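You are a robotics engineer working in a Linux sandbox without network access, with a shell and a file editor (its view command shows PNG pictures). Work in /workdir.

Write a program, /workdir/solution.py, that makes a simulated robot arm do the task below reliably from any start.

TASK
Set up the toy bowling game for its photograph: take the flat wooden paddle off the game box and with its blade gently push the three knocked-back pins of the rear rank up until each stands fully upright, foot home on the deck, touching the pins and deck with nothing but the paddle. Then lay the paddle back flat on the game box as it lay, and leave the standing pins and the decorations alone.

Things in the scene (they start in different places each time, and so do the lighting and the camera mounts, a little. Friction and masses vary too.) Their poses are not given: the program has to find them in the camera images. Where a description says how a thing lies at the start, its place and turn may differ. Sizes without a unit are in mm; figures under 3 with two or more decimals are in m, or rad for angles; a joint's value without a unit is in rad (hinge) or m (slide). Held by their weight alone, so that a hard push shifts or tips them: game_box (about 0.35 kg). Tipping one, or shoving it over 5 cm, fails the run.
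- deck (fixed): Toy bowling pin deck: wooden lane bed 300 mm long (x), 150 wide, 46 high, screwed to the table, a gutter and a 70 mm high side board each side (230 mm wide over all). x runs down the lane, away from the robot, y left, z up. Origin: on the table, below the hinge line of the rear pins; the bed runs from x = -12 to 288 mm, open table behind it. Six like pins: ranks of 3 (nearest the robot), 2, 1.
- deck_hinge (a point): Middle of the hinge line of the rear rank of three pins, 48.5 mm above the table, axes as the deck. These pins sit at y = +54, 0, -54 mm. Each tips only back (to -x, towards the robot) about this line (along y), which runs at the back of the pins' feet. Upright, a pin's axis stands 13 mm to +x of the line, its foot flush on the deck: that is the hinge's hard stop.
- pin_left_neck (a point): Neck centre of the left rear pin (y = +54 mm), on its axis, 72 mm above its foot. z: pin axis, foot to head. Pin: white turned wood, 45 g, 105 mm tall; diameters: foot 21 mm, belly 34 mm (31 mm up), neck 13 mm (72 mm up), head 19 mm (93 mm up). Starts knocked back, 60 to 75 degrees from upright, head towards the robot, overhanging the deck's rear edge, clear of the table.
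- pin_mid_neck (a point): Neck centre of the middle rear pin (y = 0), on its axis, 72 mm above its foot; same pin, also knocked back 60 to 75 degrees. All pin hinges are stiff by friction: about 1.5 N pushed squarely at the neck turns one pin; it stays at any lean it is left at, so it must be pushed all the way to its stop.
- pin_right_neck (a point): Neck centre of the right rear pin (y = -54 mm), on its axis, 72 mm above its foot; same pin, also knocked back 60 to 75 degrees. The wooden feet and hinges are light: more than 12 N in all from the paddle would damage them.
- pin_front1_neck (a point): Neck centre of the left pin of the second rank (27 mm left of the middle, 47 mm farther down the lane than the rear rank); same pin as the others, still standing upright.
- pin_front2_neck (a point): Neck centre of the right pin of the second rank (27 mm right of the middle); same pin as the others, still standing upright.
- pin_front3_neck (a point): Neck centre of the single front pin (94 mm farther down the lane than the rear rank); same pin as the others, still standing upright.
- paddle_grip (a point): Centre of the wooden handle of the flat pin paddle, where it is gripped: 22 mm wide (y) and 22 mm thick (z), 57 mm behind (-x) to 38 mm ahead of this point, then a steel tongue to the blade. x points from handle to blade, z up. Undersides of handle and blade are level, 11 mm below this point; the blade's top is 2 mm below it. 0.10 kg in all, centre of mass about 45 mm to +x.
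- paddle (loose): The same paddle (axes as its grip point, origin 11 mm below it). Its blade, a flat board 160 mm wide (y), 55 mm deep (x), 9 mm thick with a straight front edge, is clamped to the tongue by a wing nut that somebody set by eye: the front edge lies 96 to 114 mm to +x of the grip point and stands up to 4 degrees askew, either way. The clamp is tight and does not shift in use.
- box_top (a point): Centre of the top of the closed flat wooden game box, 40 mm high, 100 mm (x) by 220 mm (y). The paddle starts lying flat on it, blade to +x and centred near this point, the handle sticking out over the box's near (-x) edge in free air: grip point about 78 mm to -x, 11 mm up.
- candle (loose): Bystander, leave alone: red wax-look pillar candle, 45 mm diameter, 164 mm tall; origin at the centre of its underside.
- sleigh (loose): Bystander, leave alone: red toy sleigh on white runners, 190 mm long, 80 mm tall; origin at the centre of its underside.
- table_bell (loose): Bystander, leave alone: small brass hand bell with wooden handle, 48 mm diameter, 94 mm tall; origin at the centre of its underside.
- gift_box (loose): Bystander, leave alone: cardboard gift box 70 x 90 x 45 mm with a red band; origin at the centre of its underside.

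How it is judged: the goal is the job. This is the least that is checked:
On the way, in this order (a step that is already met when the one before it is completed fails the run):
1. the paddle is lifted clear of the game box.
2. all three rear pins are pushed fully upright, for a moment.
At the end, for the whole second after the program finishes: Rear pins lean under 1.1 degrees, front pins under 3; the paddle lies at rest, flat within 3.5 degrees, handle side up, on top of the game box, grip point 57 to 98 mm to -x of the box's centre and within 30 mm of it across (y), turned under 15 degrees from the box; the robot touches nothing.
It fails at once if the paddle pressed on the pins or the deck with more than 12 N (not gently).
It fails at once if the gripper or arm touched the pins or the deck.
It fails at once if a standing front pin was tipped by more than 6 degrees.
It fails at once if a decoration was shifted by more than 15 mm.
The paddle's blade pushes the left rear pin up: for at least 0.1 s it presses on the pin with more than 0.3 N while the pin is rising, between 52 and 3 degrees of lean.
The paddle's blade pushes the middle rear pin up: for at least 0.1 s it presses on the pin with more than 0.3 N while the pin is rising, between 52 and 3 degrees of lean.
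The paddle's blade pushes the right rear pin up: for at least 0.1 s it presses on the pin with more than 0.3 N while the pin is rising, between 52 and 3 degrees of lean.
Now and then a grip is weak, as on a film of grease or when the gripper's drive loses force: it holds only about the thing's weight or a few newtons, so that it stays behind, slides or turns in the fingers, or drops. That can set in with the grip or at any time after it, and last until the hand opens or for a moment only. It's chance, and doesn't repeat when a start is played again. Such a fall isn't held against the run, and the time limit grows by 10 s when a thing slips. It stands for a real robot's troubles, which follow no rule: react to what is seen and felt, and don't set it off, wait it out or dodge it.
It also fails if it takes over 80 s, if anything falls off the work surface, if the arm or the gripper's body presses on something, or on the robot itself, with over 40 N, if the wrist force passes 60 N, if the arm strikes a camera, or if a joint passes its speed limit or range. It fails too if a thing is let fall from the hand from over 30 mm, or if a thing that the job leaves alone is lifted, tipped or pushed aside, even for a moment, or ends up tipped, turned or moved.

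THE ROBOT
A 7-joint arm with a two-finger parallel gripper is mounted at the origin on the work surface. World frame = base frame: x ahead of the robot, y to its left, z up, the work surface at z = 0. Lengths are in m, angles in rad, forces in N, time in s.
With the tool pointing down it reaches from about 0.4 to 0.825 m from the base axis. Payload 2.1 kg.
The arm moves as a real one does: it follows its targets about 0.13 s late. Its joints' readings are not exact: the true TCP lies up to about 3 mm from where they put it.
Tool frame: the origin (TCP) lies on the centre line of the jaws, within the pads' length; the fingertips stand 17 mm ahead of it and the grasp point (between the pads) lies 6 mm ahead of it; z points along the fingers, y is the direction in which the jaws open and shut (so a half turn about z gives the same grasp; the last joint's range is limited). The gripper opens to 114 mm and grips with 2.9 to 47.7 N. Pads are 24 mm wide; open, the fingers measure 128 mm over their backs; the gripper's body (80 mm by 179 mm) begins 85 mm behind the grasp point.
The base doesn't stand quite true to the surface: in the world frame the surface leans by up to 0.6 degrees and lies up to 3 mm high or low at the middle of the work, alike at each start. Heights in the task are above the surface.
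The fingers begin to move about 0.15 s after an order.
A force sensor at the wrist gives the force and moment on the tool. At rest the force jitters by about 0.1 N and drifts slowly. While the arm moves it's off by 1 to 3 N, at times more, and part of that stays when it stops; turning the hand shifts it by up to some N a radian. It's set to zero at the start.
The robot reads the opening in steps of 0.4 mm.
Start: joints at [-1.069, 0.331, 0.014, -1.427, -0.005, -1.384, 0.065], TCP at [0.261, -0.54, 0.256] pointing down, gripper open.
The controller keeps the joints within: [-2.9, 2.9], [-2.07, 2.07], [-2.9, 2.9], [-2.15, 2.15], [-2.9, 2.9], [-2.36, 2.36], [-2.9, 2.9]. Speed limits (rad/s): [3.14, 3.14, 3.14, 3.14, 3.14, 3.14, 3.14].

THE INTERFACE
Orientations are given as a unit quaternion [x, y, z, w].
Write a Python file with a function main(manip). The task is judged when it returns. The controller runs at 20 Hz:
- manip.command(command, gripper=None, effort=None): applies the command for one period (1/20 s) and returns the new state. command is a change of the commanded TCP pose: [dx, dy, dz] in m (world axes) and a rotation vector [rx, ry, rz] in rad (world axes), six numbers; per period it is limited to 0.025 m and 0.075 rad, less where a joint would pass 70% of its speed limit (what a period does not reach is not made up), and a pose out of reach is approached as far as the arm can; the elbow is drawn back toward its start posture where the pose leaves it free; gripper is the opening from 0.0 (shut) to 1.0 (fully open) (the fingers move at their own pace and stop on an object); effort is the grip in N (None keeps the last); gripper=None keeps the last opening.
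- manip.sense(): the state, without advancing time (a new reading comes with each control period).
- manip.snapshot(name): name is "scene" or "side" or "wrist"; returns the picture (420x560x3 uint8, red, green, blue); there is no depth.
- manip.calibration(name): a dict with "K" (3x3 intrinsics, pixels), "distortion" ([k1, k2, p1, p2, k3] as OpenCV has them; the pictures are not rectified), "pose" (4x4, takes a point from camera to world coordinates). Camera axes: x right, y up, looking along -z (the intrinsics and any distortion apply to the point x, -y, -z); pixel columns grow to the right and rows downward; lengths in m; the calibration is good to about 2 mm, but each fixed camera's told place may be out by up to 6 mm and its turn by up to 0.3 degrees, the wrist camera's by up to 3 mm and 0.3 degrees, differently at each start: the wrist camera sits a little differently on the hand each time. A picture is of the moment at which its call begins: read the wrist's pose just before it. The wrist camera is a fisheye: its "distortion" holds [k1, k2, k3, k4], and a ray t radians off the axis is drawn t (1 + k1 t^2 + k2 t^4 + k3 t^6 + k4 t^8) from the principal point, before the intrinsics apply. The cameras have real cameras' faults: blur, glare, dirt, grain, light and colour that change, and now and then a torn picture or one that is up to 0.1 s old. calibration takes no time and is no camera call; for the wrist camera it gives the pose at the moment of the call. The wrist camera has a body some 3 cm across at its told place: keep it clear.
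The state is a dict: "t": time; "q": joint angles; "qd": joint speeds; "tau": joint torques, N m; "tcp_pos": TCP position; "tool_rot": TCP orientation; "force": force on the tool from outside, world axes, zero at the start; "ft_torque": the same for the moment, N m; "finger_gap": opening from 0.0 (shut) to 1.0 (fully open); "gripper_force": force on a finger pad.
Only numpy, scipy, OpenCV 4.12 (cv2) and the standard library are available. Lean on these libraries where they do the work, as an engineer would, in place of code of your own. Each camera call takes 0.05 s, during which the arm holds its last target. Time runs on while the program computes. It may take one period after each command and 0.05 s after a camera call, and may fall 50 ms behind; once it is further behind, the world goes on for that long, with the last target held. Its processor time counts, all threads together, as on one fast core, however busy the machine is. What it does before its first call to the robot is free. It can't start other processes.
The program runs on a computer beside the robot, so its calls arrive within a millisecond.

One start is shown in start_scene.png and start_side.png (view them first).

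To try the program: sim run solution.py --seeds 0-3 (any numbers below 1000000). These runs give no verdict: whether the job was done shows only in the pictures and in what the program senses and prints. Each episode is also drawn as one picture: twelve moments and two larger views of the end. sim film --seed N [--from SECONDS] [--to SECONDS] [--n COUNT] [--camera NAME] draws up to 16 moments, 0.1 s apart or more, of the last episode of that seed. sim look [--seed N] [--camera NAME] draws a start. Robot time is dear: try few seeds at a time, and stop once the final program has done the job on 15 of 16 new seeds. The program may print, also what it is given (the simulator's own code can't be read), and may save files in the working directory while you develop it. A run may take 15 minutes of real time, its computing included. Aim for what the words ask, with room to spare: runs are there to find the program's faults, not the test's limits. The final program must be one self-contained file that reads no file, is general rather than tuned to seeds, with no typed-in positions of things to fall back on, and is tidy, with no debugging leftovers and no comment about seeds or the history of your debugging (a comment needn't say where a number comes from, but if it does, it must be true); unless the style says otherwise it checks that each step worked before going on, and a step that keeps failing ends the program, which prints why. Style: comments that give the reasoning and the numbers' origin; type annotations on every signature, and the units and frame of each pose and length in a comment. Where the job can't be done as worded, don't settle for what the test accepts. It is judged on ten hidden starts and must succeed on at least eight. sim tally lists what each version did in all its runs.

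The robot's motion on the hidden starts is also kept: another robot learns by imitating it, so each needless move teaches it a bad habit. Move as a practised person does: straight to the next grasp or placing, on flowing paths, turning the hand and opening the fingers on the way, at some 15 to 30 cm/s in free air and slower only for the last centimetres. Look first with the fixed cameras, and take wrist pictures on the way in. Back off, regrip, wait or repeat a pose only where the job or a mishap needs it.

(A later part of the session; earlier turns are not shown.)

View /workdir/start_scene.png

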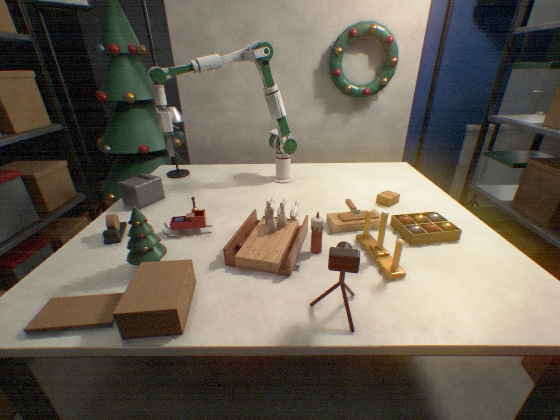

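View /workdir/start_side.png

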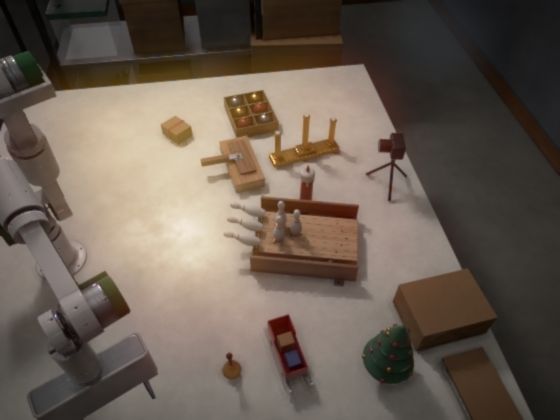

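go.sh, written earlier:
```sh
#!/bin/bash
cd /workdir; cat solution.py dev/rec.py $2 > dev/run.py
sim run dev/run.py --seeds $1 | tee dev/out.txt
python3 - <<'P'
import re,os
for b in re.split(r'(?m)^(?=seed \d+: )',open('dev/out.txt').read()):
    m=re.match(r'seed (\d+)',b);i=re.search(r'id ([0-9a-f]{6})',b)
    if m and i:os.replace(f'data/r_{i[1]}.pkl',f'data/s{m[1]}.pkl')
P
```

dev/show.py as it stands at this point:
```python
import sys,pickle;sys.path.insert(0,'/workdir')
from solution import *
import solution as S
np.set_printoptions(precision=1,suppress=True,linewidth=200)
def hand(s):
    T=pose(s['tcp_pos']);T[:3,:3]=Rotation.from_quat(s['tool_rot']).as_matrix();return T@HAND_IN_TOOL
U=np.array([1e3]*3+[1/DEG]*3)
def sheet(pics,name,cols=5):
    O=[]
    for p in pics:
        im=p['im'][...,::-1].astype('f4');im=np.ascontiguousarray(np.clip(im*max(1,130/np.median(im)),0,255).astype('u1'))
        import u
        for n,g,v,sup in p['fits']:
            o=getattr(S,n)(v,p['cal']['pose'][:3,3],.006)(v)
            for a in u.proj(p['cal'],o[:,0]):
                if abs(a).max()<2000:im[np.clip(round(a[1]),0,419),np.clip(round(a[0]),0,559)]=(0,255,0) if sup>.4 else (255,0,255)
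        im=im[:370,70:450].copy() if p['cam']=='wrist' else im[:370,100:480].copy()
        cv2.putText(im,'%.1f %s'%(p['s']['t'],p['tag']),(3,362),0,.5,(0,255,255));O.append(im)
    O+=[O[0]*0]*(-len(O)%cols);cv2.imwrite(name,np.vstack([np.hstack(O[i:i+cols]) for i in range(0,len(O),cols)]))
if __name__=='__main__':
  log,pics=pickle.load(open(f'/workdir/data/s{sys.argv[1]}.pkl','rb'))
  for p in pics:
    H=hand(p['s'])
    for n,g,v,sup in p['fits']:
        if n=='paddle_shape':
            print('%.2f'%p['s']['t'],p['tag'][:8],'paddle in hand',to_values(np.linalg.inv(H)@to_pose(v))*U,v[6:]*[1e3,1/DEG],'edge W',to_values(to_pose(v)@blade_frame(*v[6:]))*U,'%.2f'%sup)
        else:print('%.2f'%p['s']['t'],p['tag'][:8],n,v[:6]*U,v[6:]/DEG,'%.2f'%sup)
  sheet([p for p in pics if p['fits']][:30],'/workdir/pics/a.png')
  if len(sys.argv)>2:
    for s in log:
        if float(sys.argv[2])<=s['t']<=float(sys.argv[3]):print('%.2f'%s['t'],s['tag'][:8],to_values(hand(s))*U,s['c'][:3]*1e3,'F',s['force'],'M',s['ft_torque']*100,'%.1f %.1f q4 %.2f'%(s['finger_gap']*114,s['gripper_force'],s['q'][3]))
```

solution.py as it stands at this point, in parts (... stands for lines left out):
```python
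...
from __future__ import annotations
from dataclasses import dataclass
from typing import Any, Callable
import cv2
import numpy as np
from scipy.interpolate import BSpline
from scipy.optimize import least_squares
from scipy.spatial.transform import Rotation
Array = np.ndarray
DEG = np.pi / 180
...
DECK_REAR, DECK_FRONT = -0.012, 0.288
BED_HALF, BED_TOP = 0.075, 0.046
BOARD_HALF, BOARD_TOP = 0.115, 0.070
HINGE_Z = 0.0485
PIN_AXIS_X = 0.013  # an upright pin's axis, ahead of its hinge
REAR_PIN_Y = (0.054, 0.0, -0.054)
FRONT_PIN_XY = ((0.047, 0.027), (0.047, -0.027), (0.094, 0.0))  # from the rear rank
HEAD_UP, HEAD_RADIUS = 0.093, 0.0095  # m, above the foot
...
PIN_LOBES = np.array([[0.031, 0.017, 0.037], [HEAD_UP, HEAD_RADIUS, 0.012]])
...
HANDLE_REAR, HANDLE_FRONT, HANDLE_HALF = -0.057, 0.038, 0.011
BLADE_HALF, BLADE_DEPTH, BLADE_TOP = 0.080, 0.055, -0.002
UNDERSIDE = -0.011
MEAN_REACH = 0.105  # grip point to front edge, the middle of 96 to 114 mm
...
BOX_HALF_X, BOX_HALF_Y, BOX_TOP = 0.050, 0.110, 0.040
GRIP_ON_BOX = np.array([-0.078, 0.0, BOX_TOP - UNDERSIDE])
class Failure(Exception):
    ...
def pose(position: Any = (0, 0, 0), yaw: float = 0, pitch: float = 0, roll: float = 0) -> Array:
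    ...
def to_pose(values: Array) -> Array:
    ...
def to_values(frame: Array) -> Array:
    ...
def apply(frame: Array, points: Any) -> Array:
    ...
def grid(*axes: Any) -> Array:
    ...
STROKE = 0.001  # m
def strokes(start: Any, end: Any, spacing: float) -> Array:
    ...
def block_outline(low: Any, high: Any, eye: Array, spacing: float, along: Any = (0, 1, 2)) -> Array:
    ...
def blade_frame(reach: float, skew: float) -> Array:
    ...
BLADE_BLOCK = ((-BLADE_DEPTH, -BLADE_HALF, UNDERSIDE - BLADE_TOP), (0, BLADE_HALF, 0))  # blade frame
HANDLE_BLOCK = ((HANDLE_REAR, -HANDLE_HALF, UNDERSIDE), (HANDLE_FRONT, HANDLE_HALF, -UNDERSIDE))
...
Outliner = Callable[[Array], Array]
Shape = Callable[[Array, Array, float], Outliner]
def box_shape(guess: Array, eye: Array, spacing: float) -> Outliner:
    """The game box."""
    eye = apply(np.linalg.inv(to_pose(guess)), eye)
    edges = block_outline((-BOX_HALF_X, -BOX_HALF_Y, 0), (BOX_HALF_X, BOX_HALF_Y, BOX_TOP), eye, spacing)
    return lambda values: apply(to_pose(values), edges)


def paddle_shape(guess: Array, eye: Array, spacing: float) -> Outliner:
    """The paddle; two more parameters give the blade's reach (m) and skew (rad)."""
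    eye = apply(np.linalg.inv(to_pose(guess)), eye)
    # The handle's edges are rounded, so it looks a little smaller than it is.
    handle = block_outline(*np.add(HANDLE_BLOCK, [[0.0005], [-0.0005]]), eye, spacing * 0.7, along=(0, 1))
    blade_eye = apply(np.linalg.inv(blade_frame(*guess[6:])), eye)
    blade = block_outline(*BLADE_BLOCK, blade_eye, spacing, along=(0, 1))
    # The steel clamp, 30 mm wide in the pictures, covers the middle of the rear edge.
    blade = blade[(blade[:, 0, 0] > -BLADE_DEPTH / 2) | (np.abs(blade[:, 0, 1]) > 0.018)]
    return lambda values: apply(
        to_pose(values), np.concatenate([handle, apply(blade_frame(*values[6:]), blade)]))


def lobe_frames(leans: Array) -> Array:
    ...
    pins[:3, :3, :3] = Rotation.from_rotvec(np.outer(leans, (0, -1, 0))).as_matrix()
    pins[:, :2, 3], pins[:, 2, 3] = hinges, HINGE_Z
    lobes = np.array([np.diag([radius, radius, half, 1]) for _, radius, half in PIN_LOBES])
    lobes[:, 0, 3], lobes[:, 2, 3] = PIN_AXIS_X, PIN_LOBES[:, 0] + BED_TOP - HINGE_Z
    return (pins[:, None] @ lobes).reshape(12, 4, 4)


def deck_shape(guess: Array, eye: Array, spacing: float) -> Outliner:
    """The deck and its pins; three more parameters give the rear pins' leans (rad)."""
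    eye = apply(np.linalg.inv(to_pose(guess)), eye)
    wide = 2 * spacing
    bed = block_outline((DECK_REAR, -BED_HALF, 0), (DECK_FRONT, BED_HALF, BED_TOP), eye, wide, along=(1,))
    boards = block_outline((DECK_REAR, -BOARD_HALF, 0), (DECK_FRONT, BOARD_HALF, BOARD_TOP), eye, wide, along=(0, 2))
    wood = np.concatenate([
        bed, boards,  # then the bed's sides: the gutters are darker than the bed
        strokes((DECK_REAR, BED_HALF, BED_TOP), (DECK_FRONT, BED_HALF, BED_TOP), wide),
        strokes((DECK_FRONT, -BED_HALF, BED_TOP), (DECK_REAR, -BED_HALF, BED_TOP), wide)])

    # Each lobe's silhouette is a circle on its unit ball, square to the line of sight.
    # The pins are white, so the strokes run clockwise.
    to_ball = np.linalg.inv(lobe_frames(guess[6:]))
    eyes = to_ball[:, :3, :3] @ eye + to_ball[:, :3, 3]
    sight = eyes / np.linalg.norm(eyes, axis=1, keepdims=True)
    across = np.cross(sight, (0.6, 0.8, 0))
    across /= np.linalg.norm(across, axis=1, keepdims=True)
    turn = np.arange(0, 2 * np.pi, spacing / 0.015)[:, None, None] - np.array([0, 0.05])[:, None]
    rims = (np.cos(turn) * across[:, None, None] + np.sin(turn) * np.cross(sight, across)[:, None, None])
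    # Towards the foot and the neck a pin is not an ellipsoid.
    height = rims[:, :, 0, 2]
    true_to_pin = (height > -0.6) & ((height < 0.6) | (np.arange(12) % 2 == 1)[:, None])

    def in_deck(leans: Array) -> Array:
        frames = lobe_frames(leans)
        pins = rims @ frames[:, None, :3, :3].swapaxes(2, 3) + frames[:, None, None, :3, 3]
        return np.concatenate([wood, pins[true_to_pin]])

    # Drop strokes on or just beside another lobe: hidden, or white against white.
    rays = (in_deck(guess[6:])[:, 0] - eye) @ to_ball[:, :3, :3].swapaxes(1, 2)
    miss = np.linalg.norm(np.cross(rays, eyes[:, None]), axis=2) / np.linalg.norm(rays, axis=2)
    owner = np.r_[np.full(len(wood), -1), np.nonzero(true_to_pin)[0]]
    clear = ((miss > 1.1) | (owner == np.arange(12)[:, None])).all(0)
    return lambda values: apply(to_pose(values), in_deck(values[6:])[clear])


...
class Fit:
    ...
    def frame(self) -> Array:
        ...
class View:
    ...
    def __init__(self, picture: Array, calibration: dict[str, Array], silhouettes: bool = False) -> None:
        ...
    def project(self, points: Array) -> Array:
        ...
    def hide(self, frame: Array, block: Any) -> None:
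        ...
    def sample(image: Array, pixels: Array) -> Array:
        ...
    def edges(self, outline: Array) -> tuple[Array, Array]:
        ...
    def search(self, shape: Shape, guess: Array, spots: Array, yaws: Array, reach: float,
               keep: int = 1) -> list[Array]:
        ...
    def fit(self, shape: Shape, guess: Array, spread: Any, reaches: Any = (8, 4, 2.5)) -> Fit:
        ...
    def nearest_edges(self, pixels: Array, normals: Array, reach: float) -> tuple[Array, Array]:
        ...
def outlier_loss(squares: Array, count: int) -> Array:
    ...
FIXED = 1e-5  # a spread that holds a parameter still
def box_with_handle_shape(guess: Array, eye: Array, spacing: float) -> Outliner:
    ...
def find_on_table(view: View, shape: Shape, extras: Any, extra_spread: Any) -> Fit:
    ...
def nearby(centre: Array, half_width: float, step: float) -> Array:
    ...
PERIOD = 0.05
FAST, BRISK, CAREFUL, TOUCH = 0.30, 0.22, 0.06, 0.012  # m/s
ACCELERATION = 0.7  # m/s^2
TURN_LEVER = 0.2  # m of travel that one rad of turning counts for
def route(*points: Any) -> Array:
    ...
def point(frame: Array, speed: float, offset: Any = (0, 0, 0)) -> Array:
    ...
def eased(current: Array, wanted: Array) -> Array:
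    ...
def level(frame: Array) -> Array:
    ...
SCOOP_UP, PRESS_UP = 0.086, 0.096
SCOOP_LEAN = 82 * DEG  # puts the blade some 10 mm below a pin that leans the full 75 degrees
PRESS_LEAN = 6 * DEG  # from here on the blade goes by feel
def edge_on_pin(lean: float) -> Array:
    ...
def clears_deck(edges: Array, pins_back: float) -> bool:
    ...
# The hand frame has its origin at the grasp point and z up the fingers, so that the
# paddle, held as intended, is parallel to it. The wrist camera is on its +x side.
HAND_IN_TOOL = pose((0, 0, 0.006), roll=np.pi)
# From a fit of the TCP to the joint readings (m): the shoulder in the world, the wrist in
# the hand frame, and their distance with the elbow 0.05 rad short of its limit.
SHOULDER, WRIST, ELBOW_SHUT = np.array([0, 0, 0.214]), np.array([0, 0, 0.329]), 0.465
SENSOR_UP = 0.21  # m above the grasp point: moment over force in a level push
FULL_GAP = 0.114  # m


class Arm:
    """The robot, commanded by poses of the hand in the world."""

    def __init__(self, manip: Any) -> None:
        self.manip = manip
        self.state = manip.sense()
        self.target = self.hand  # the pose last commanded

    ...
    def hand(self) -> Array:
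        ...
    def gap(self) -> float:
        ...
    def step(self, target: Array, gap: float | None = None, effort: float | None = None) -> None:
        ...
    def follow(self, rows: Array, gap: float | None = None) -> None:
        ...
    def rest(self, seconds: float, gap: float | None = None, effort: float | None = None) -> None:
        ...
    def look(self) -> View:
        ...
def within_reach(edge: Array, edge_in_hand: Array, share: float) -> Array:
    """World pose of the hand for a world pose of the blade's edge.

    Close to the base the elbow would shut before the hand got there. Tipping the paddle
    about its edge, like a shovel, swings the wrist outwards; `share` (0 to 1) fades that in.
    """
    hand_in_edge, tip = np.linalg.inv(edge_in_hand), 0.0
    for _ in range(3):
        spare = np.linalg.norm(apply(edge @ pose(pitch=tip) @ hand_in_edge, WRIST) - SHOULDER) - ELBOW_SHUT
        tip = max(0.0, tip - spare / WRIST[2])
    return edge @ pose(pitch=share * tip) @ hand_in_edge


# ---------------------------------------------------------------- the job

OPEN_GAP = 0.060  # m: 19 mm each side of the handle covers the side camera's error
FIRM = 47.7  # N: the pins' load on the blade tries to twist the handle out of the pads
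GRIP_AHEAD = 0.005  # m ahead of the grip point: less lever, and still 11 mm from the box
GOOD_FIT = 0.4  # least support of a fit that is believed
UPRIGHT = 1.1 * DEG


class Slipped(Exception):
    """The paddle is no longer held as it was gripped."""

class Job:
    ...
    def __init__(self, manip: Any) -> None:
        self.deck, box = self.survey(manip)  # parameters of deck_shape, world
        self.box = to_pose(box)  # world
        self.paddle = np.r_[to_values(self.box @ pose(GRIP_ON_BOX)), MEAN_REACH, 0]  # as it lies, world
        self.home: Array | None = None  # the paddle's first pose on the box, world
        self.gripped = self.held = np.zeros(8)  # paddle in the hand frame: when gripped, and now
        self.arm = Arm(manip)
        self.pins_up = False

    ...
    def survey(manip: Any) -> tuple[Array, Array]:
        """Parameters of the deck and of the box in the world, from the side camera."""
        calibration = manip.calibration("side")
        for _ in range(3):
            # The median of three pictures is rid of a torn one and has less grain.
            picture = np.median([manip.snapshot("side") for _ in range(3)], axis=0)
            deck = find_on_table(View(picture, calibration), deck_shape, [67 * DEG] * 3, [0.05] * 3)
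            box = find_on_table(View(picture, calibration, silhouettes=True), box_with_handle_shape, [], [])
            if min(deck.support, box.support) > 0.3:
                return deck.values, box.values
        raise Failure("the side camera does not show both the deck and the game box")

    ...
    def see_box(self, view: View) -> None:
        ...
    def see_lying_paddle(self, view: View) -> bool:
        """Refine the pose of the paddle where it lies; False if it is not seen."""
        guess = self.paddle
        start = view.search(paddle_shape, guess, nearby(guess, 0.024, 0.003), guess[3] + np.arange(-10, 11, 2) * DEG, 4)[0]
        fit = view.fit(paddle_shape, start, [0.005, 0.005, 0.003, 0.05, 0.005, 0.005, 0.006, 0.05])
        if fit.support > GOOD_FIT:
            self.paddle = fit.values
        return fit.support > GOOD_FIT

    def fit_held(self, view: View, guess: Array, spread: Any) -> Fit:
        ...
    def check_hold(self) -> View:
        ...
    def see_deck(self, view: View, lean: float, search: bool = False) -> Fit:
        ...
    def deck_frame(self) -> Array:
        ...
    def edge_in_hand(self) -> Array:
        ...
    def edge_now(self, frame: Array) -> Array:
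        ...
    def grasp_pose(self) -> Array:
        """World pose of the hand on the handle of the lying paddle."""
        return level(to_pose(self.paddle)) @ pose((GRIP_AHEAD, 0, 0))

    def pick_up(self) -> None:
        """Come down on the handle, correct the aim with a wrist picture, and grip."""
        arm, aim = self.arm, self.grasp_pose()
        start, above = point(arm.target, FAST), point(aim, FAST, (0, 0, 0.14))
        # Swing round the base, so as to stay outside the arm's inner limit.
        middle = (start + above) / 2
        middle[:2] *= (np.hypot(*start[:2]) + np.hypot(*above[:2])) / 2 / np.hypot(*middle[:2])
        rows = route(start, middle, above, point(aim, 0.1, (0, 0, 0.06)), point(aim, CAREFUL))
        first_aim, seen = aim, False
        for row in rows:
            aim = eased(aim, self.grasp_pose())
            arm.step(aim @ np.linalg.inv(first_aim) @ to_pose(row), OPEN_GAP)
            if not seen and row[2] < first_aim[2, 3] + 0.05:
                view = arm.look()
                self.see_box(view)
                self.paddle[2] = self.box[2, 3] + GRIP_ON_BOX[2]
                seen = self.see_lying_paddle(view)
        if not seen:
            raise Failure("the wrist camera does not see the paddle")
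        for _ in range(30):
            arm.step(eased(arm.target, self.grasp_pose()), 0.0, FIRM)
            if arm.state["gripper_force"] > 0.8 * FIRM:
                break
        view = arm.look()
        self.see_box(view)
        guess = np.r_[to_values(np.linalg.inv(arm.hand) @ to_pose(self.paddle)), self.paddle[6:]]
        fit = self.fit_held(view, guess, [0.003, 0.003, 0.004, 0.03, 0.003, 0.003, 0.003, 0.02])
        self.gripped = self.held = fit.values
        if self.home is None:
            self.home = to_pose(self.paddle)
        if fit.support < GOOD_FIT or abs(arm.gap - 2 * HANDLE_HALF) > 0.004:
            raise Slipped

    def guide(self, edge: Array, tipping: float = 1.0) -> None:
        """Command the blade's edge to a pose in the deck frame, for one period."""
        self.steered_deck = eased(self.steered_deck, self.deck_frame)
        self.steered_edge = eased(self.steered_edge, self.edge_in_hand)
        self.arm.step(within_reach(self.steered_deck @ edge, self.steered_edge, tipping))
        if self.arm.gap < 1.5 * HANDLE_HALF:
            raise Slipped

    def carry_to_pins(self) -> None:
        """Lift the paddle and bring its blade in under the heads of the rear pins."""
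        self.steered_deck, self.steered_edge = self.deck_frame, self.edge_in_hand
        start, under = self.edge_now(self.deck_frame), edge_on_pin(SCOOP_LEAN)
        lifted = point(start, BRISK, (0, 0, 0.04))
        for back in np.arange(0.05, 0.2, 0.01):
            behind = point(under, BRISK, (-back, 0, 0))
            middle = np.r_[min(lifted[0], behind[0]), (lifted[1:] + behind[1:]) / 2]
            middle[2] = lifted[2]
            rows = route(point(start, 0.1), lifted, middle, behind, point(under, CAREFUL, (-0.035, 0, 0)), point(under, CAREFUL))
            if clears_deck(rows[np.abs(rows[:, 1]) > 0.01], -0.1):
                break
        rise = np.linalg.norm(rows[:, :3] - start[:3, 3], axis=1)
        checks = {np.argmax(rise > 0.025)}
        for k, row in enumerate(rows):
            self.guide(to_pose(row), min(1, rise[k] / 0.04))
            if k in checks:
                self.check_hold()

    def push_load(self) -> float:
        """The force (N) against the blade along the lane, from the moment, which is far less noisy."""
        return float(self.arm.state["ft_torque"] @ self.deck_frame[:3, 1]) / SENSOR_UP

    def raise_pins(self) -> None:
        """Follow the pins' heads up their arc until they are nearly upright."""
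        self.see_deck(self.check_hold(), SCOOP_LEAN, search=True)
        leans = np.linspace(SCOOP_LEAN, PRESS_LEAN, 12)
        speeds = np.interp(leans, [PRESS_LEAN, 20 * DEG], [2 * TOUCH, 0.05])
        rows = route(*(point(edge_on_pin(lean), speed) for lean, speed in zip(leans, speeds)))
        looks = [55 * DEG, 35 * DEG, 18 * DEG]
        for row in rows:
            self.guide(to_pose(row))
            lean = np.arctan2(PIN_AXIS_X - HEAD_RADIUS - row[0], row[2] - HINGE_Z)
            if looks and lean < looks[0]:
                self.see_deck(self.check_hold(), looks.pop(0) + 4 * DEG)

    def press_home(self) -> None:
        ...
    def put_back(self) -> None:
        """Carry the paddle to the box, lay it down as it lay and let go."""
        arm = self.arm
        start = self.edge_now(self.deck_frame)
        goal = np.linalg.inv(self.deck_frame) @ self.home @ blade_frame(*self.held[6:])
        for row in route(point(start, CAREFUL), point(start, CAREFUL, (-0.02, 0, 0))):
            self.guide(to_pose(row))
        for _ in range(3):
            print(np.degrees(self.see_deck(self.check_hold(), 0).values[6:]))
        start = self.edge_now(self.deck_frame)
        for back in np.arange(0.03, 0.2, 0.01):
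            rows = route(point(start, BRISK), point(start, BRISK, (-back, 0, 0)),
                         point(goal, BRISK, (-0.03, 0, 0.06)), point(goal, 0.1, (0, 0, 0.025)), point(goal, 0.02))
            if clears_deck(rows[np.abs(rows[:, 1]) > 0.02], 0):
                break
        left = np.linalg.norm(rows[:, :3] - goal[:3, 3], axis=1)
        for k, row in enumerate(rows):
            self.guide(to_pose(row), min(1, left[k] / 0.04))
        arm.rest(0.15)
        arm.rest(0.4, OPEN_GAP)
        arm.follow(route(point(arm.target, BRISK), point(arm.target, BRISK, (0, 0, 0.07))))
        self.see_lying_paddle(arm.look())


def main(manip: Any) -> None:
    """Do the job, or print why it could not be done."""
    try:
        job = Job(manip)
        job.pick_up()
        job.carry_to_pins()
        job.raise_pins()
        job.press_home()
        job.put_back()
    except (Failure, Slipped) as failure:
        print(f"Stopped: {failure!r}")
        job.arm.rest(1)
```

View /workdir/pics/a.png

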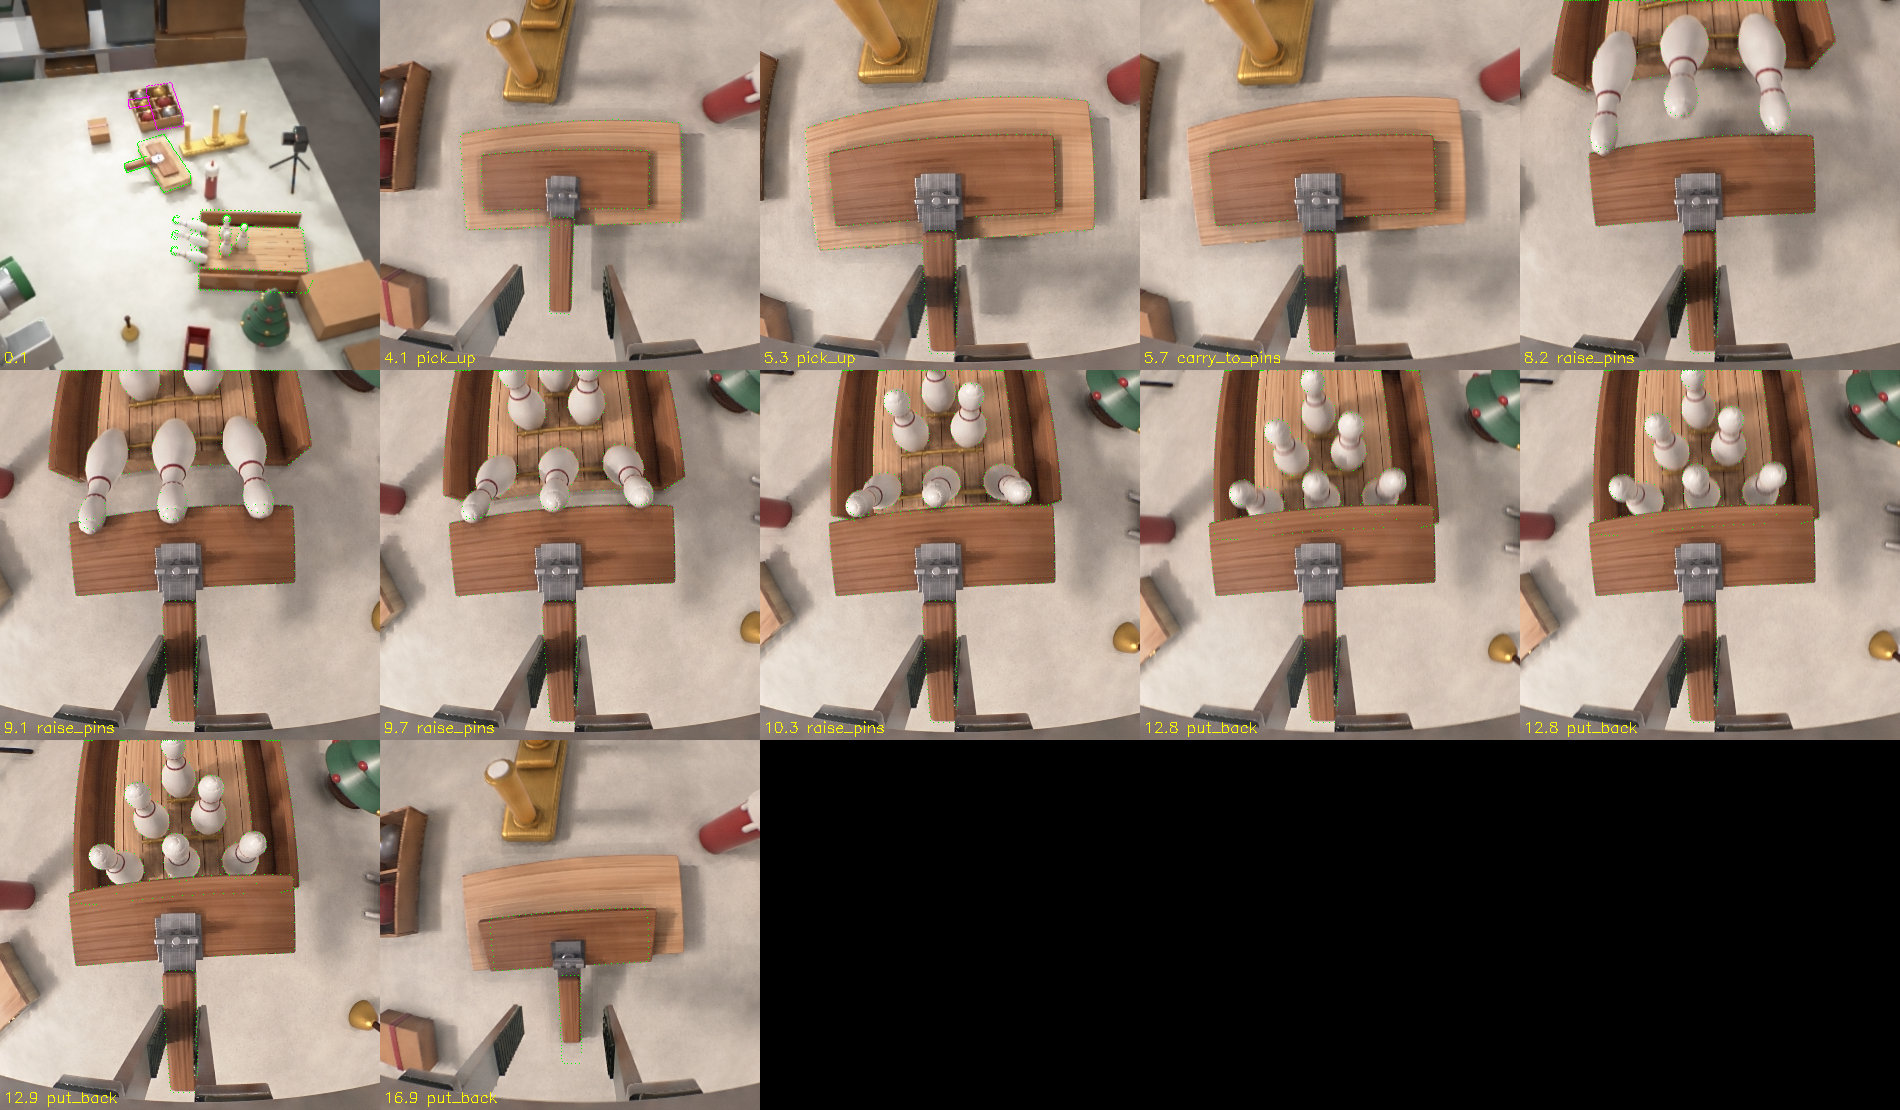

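```bash
cd /workdir; sim film --seed 0 --from 15.8 --to 17.4 --n 9
```

View /workdir/pics/film_15_0.png

```text
picture: /workdir/pics/part_0_0.png
```

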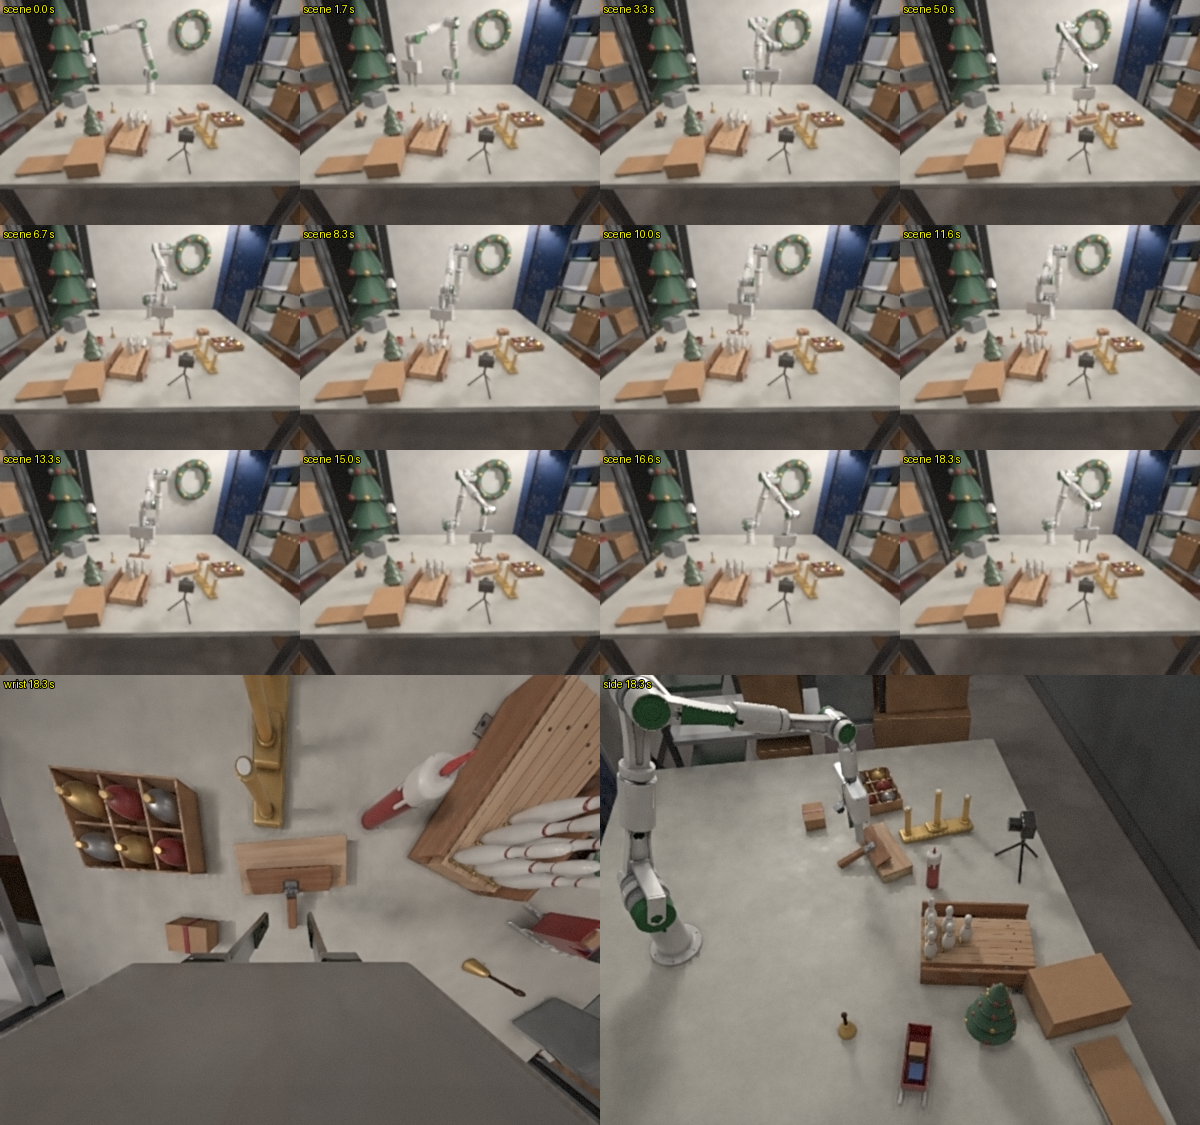

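```bash
cd /workdir; sim film --seed 0 --from 16.3 --to 17.9 --n 16 --camera wrist; ls pics | grep part
```

View /workdir/pics/part_0_1.png

```text
picture: /workdir/pics/part_1_0.png
part_0_0.png
part_1_0.png
```

```text
The path /workdir/pics/part_0_1.png does not exist. Please provide a valid path.
```

View /workdir/pics/part_1_0.png

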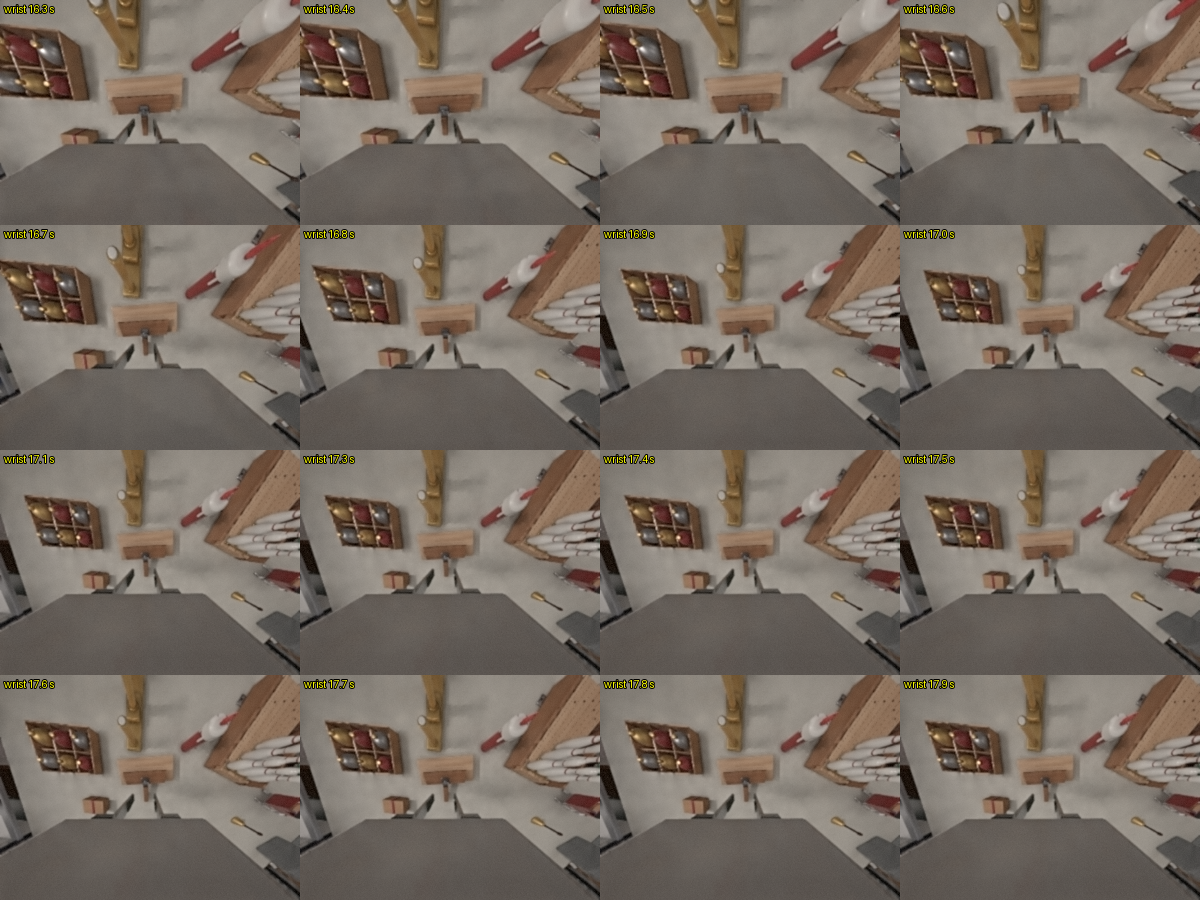

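```bash
cd /workdir; python3 - <<'E'
s=open('/workdir/dev/tail.py').read()
s=s.replace('''        self.target = self.hand  # the pose last commanded
''','''        # The pose last commanded. Commands add up from the stated start, and the arm at
        # rest hangs a few mm off that, so its reading won't do.
        self.target = pose(START_TCP - (0, 0, HAND_IN_TOOL[2, 3]), to_values(self.hand)[3])
''').replace('''FULL_GAP = 0.114  # m
''','''FULL_GAP = 0.114  # m
START_TCP = np.array([0.261, -0.54, 0.256])  # m, world
''')
s=s.replace("GRIP_AHEAD = 0.005  # m ahead of the grip point: less lever, and still 11 mm from the box\n","")
s=s.replace("level(to_pose(self.paddle)) @ pose((GRIP_AHEAD, 0, 0))","level(to_pose(self.paddle)) @ pose((0, 0, 0.001))")
s=s.replace("self.home = to_pose(self.paddle)","""home = to_values(np.linalg.inv(self.box) @ arm.hand @ to_pose(self.held))
            home[0] = max(home[0], -0.072)
            self.home = level(self.box @ to_pose(home))""")
s=s.replace('''        arm.rest(0.15)
''','''        free = arm.state["force"][2]
        for _ in range(8):
            goal[2, 3] -= TOUCH * PERIOD
            self.guide(goal, 0)
            if arm.state["force"][2] > free + 2:
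                break
''').replace('''        for _ in range(3):
            print(np.degrees(self.see_deck(self.check_hold(), 0).values[6:]))
''','''        print(np.degrees(self.see_deck(self.check_hold(), 0).values[6:]))
''').replace("        job.arm.rest(1)\n","""        for _ in range(3):
            job.arm.rest(0.3)
            job.see_lying_paddle(job.arm.look())
""")
open('/workdir/dev/tail.py','w').write(s)
E
cat dev/head.py dev/tail.py > solution.py; dev/go.sh 0,4,28,29,31,44
cat > dev/multi.py <<'E'
from show import *
P=[]
for k in sys.argv[1:]:
    log,pics=pickle.load(open(f'/workdir/data/s{k}.pkl','rb'));W=[p for p in pics if p['cam']=='wrist' and p['fits']]
    sup=lambda n:' '.join('%.2f'%f[3] for p in W for f in p['fits'] if f[0]==n)
    print(k,'q4 %.2f'%min(s['q'][3] for s in log),'box',sup('box_shape'),'| pad',sup('paddle_shape'),'| deck',sup('deck_shape'))
    d0=max([f for p in pics if p['cam']=='side' for f in p['fits'] if f[0]=='deck_shape'],key=lambda f:f[3])
    D=[f[2] for p in W for f in p['fits'] if f[0]=='deck_shape']
    if D:print('   side deck err',(d0[2]-D[-1])[:4]*U[:4],'deck z,yaw',[('%.1f %.1f'%(d[2]*1e3,d[3]/DEG)) for d in D],'lean',D[-1][6:]/DEG)
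    B=[f[2] for p in W for f in p['fits'] if f[0]=='box_shape'];Q=[f[2] for p in W for f in p['fits'] if f[0]=='paddle_shape']
    if B:print('   paddle on box first',to_values(np.linalg.inv(to_pose(B[0]))@to_pose(Q[0]))*U,'last',to_values(np.linalg.inv(to_pose(B[-1]))@to_pose(Q[-1]))*U,Q[-1][6:]*[1e3,1/DEG])
    A=[p for p in W if p['tag'] in('raise_pins','carry_to_pins')]
    P+=[W[0],W[min(3,len(W)-1)],W[len(W)//2+1],W[-2],W[-1]]
sheet(P,'/workdir/pics/a.png')
E
python3 dev/multi.py 0 4 28 29 31 44
```

View /workdir/pics/a.png

```text
seed 0: ran (18.34 s, 0.24 s of it while the program computed)
  peaks (forces smoothed over 0.04 s; joint_speed as a share of its limit): {'wrist_N': 8.59, 'joint_speed': 0.13}
  printed:
    [-0.81948468 -0.78451487 -0.39095069]
    pick_up@0.4 carry_to_pins@5.4 raise_pins@8.2 press_home@11.0 put_back@12.3
    id 84981d
seed 4: ran (16.57 s, 0.23 s of it while the program computed)
  peaks (forces smoothed over 0.04 s; joint_speed as a share of its limit): {'wrist_N': 7.9, 'joint_speed': 0.2}
  printed:
    [ 3.92525664 -1.68924377  3.70019715]
    pick_up@0.4 carry_to_pins@5.2 raise_pins@7.2 press_home@10.0 put_back@11.3
    id 41d76d
seed 28: ran (10.12 s, 0.22 s of it while the program computed)
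  peaks (forces smoothed over 0.04 s; joint_speed as a share of its limit): {'wrist_N': 1.72, 'joint_speed': 0.22}
  printed:
    Stopped: Slipped()
    pick_up@0.4 carry_to_pins@5.1 raise_pins@7.7
    id 9e8179
seed 29: ran (18.97 s, 0.27 s of it while the program computed)
  peaks (forces smoothed over 0.04 s; joint_speed as a share of its limit): {'wrist_N': 7.59, 'joint_speed': 0.21}
  printed:
    [-0.15460947 -0.09156623  0.44047057]
    pick_up@0.4 carry_to_pins@5.4 raise_pins@8.7 press_home@11.5 put_back@12.8
    id a33e31
seed 31: ran (19.59 s, 0.24 s of it while the program computed)
  peaks (forces smoothed over 0.04 s; joint_speed as a share of its limit): {'wrist_N': 7.16, 'joint_speed': 0.32}
  printed:
    [-0.74132727 -0.25547562 -0.02638272]
    pick_up@0.4 carry_to_pins@5.0 raise_pins@9.0 press_home@11.8 put_back@13.1
    id 795b55
seed 44: ran (19.49 s, 0.14 s of it while the program computed)
  peaks (forces smoothed over 0.04 s; joint_speed as a share of its limit): {'wrist_N': 7.54, 'joint_speed': 0.36}
  printed:
    [-0.23359059 -0.00767234  0.69569881]
    pick_up@0.3 carry_to_pins@5.3 raise_pins@8.8 press_home@11.6 put_back@13.0
    id c48531
seed 0 drawn, picture: /workdir/pics/film_21_0.png
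seed 4 drawn, picture: /workdir/pics/film_21_4.png
seed 28 drawn, picture: /workdir/pics/film_21_28.png
seed 29 drawn, picture: /workdir/pics/film_21_29.png
seed 31 drawn, picture: /workdir/pics/film_21_31.png
seed 44 drawn, picture: /workdir/pics/film_21_44.png
6 run
0 q4 -2.00 box 0.86 0.88 | pad 0.95 0.82 0.90 0.90 0.83 0.85 0.85 0.84 0.95 | deck 0.57 0.85 0.90 0.84 0.80
   side deck err [-2.8 -6.1  5.3 -1.3] deck z,yaw ['-4.9 -10.5', '-5.6 -10.5', '-5.7 -10.5', '-5.7 -10.3', '-5.3 -10.4'] lean [-0.8 -0.8 -0.4]
   paddle on box first [-79.5  10.8  47.5  -4.5  -0.3   0. ] last [-69.7  11.8  48.5  -5.1  -0.5   0. ] [101.5   3. ]
4 q4 -1.95 box 0.88 0.84 | pad 0.75 0.74 0.75 0.76 0.76 0.84 0.79 0.71 0.81 | deck 0.38 0.24 0.30 0.19 0.24
   side deck err [-2.9  0.2 -3.8  0.2] deck z,yaw ['-8.1 -27.6', '0.8 -28.0', '-0.2 -26.5', '4.0 -28.2', '3.8 -27.3'] lean [ 3.9 -1.7  3.7]
   paddle on box first [-76.9   1.8  45.1  -1.1  -0.5   0.6] last [-68.    2.7  46.   -1.9  -0.9   0.5] [105.3   4.2]
28 q4 -2.06 box 0.89 0.80 | pad 0.72 0.66 0.61 0.81 0.75 0.28 0.27 0.28 | deck 
   paddle on box first [-79.4   6.5  46.6   2.7  -0.2   0.2] last [-64.4 -14.8  46.4  -0.8   0.   -0.1] [108.    0.6]
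29 q4 -2.09 box 0.93 0.91 | pad 0.87 0.74 0.72 0.83 0.82 0.82 0.83 0.79 0.78 | deck 0.50 0.66 0.86 0.83 0.74
   side deck err [-0.6 -2.1  3.1 -1.3] deck z,yaw ['-1.8 -9.7', '-3.8 -7.6', '-4.0 -7.6', '-4.0 -7.6', '-3.1 -7.5'] lean [-0.2 -0.1  0.4]
   paddle on box first [-84.5  -6.3  50.3   0.8  -0.4   0. ] last [-69.7  -6.7  48.4   1.3  -0.6   0. ] [101.3   3.1]
31 q4 -2.09 box 0.88 0.88 | pad 0.74 0.67 0.65 0.89 0.79 0.84 0.79 0.76 0.61 | deck 0.56 0.91 0.76 0.83 0.75
   side deck err [-9.3 -3.   4.  -1. ] deck z,yaw ['-5.7 13.5', '-5.6 13.5', '-6.0 13.4', '-5.8 13.6', '-4.0 13.9'] lean [-0.7 -0.3 -0. ]
   paddle on box first [-74.8  -3.6  44.7   3.8  -0.3   0.2] last [-73.5  -6.2  41.2   4.   -0.6   0.3] [108.3  -8.3]
44 q4 -2.09 box 0.89 0.85 | pad 0.78 0.77 0.74 0.82 0.71 0.66 0.66 0.70 0.94 | deck 0.48 0.83 0.82 0.76 0.66
   side deck err [ -1.8 -10.4   2.5  -0.7] deck z,yaw ['-4.5 20.4', '-4.6 19.9', '-5.0 20.0', '-4.5 20.0', '-2.5 20.1'] lean [-0.2 -0.   0.7]
   paddle on box first [-78.8   3.8  47.   -2.   -0.2   0.5] last [-71.4   8.1  46.1  -3.3  -0.8   0.1] [96.9  3.1]
```

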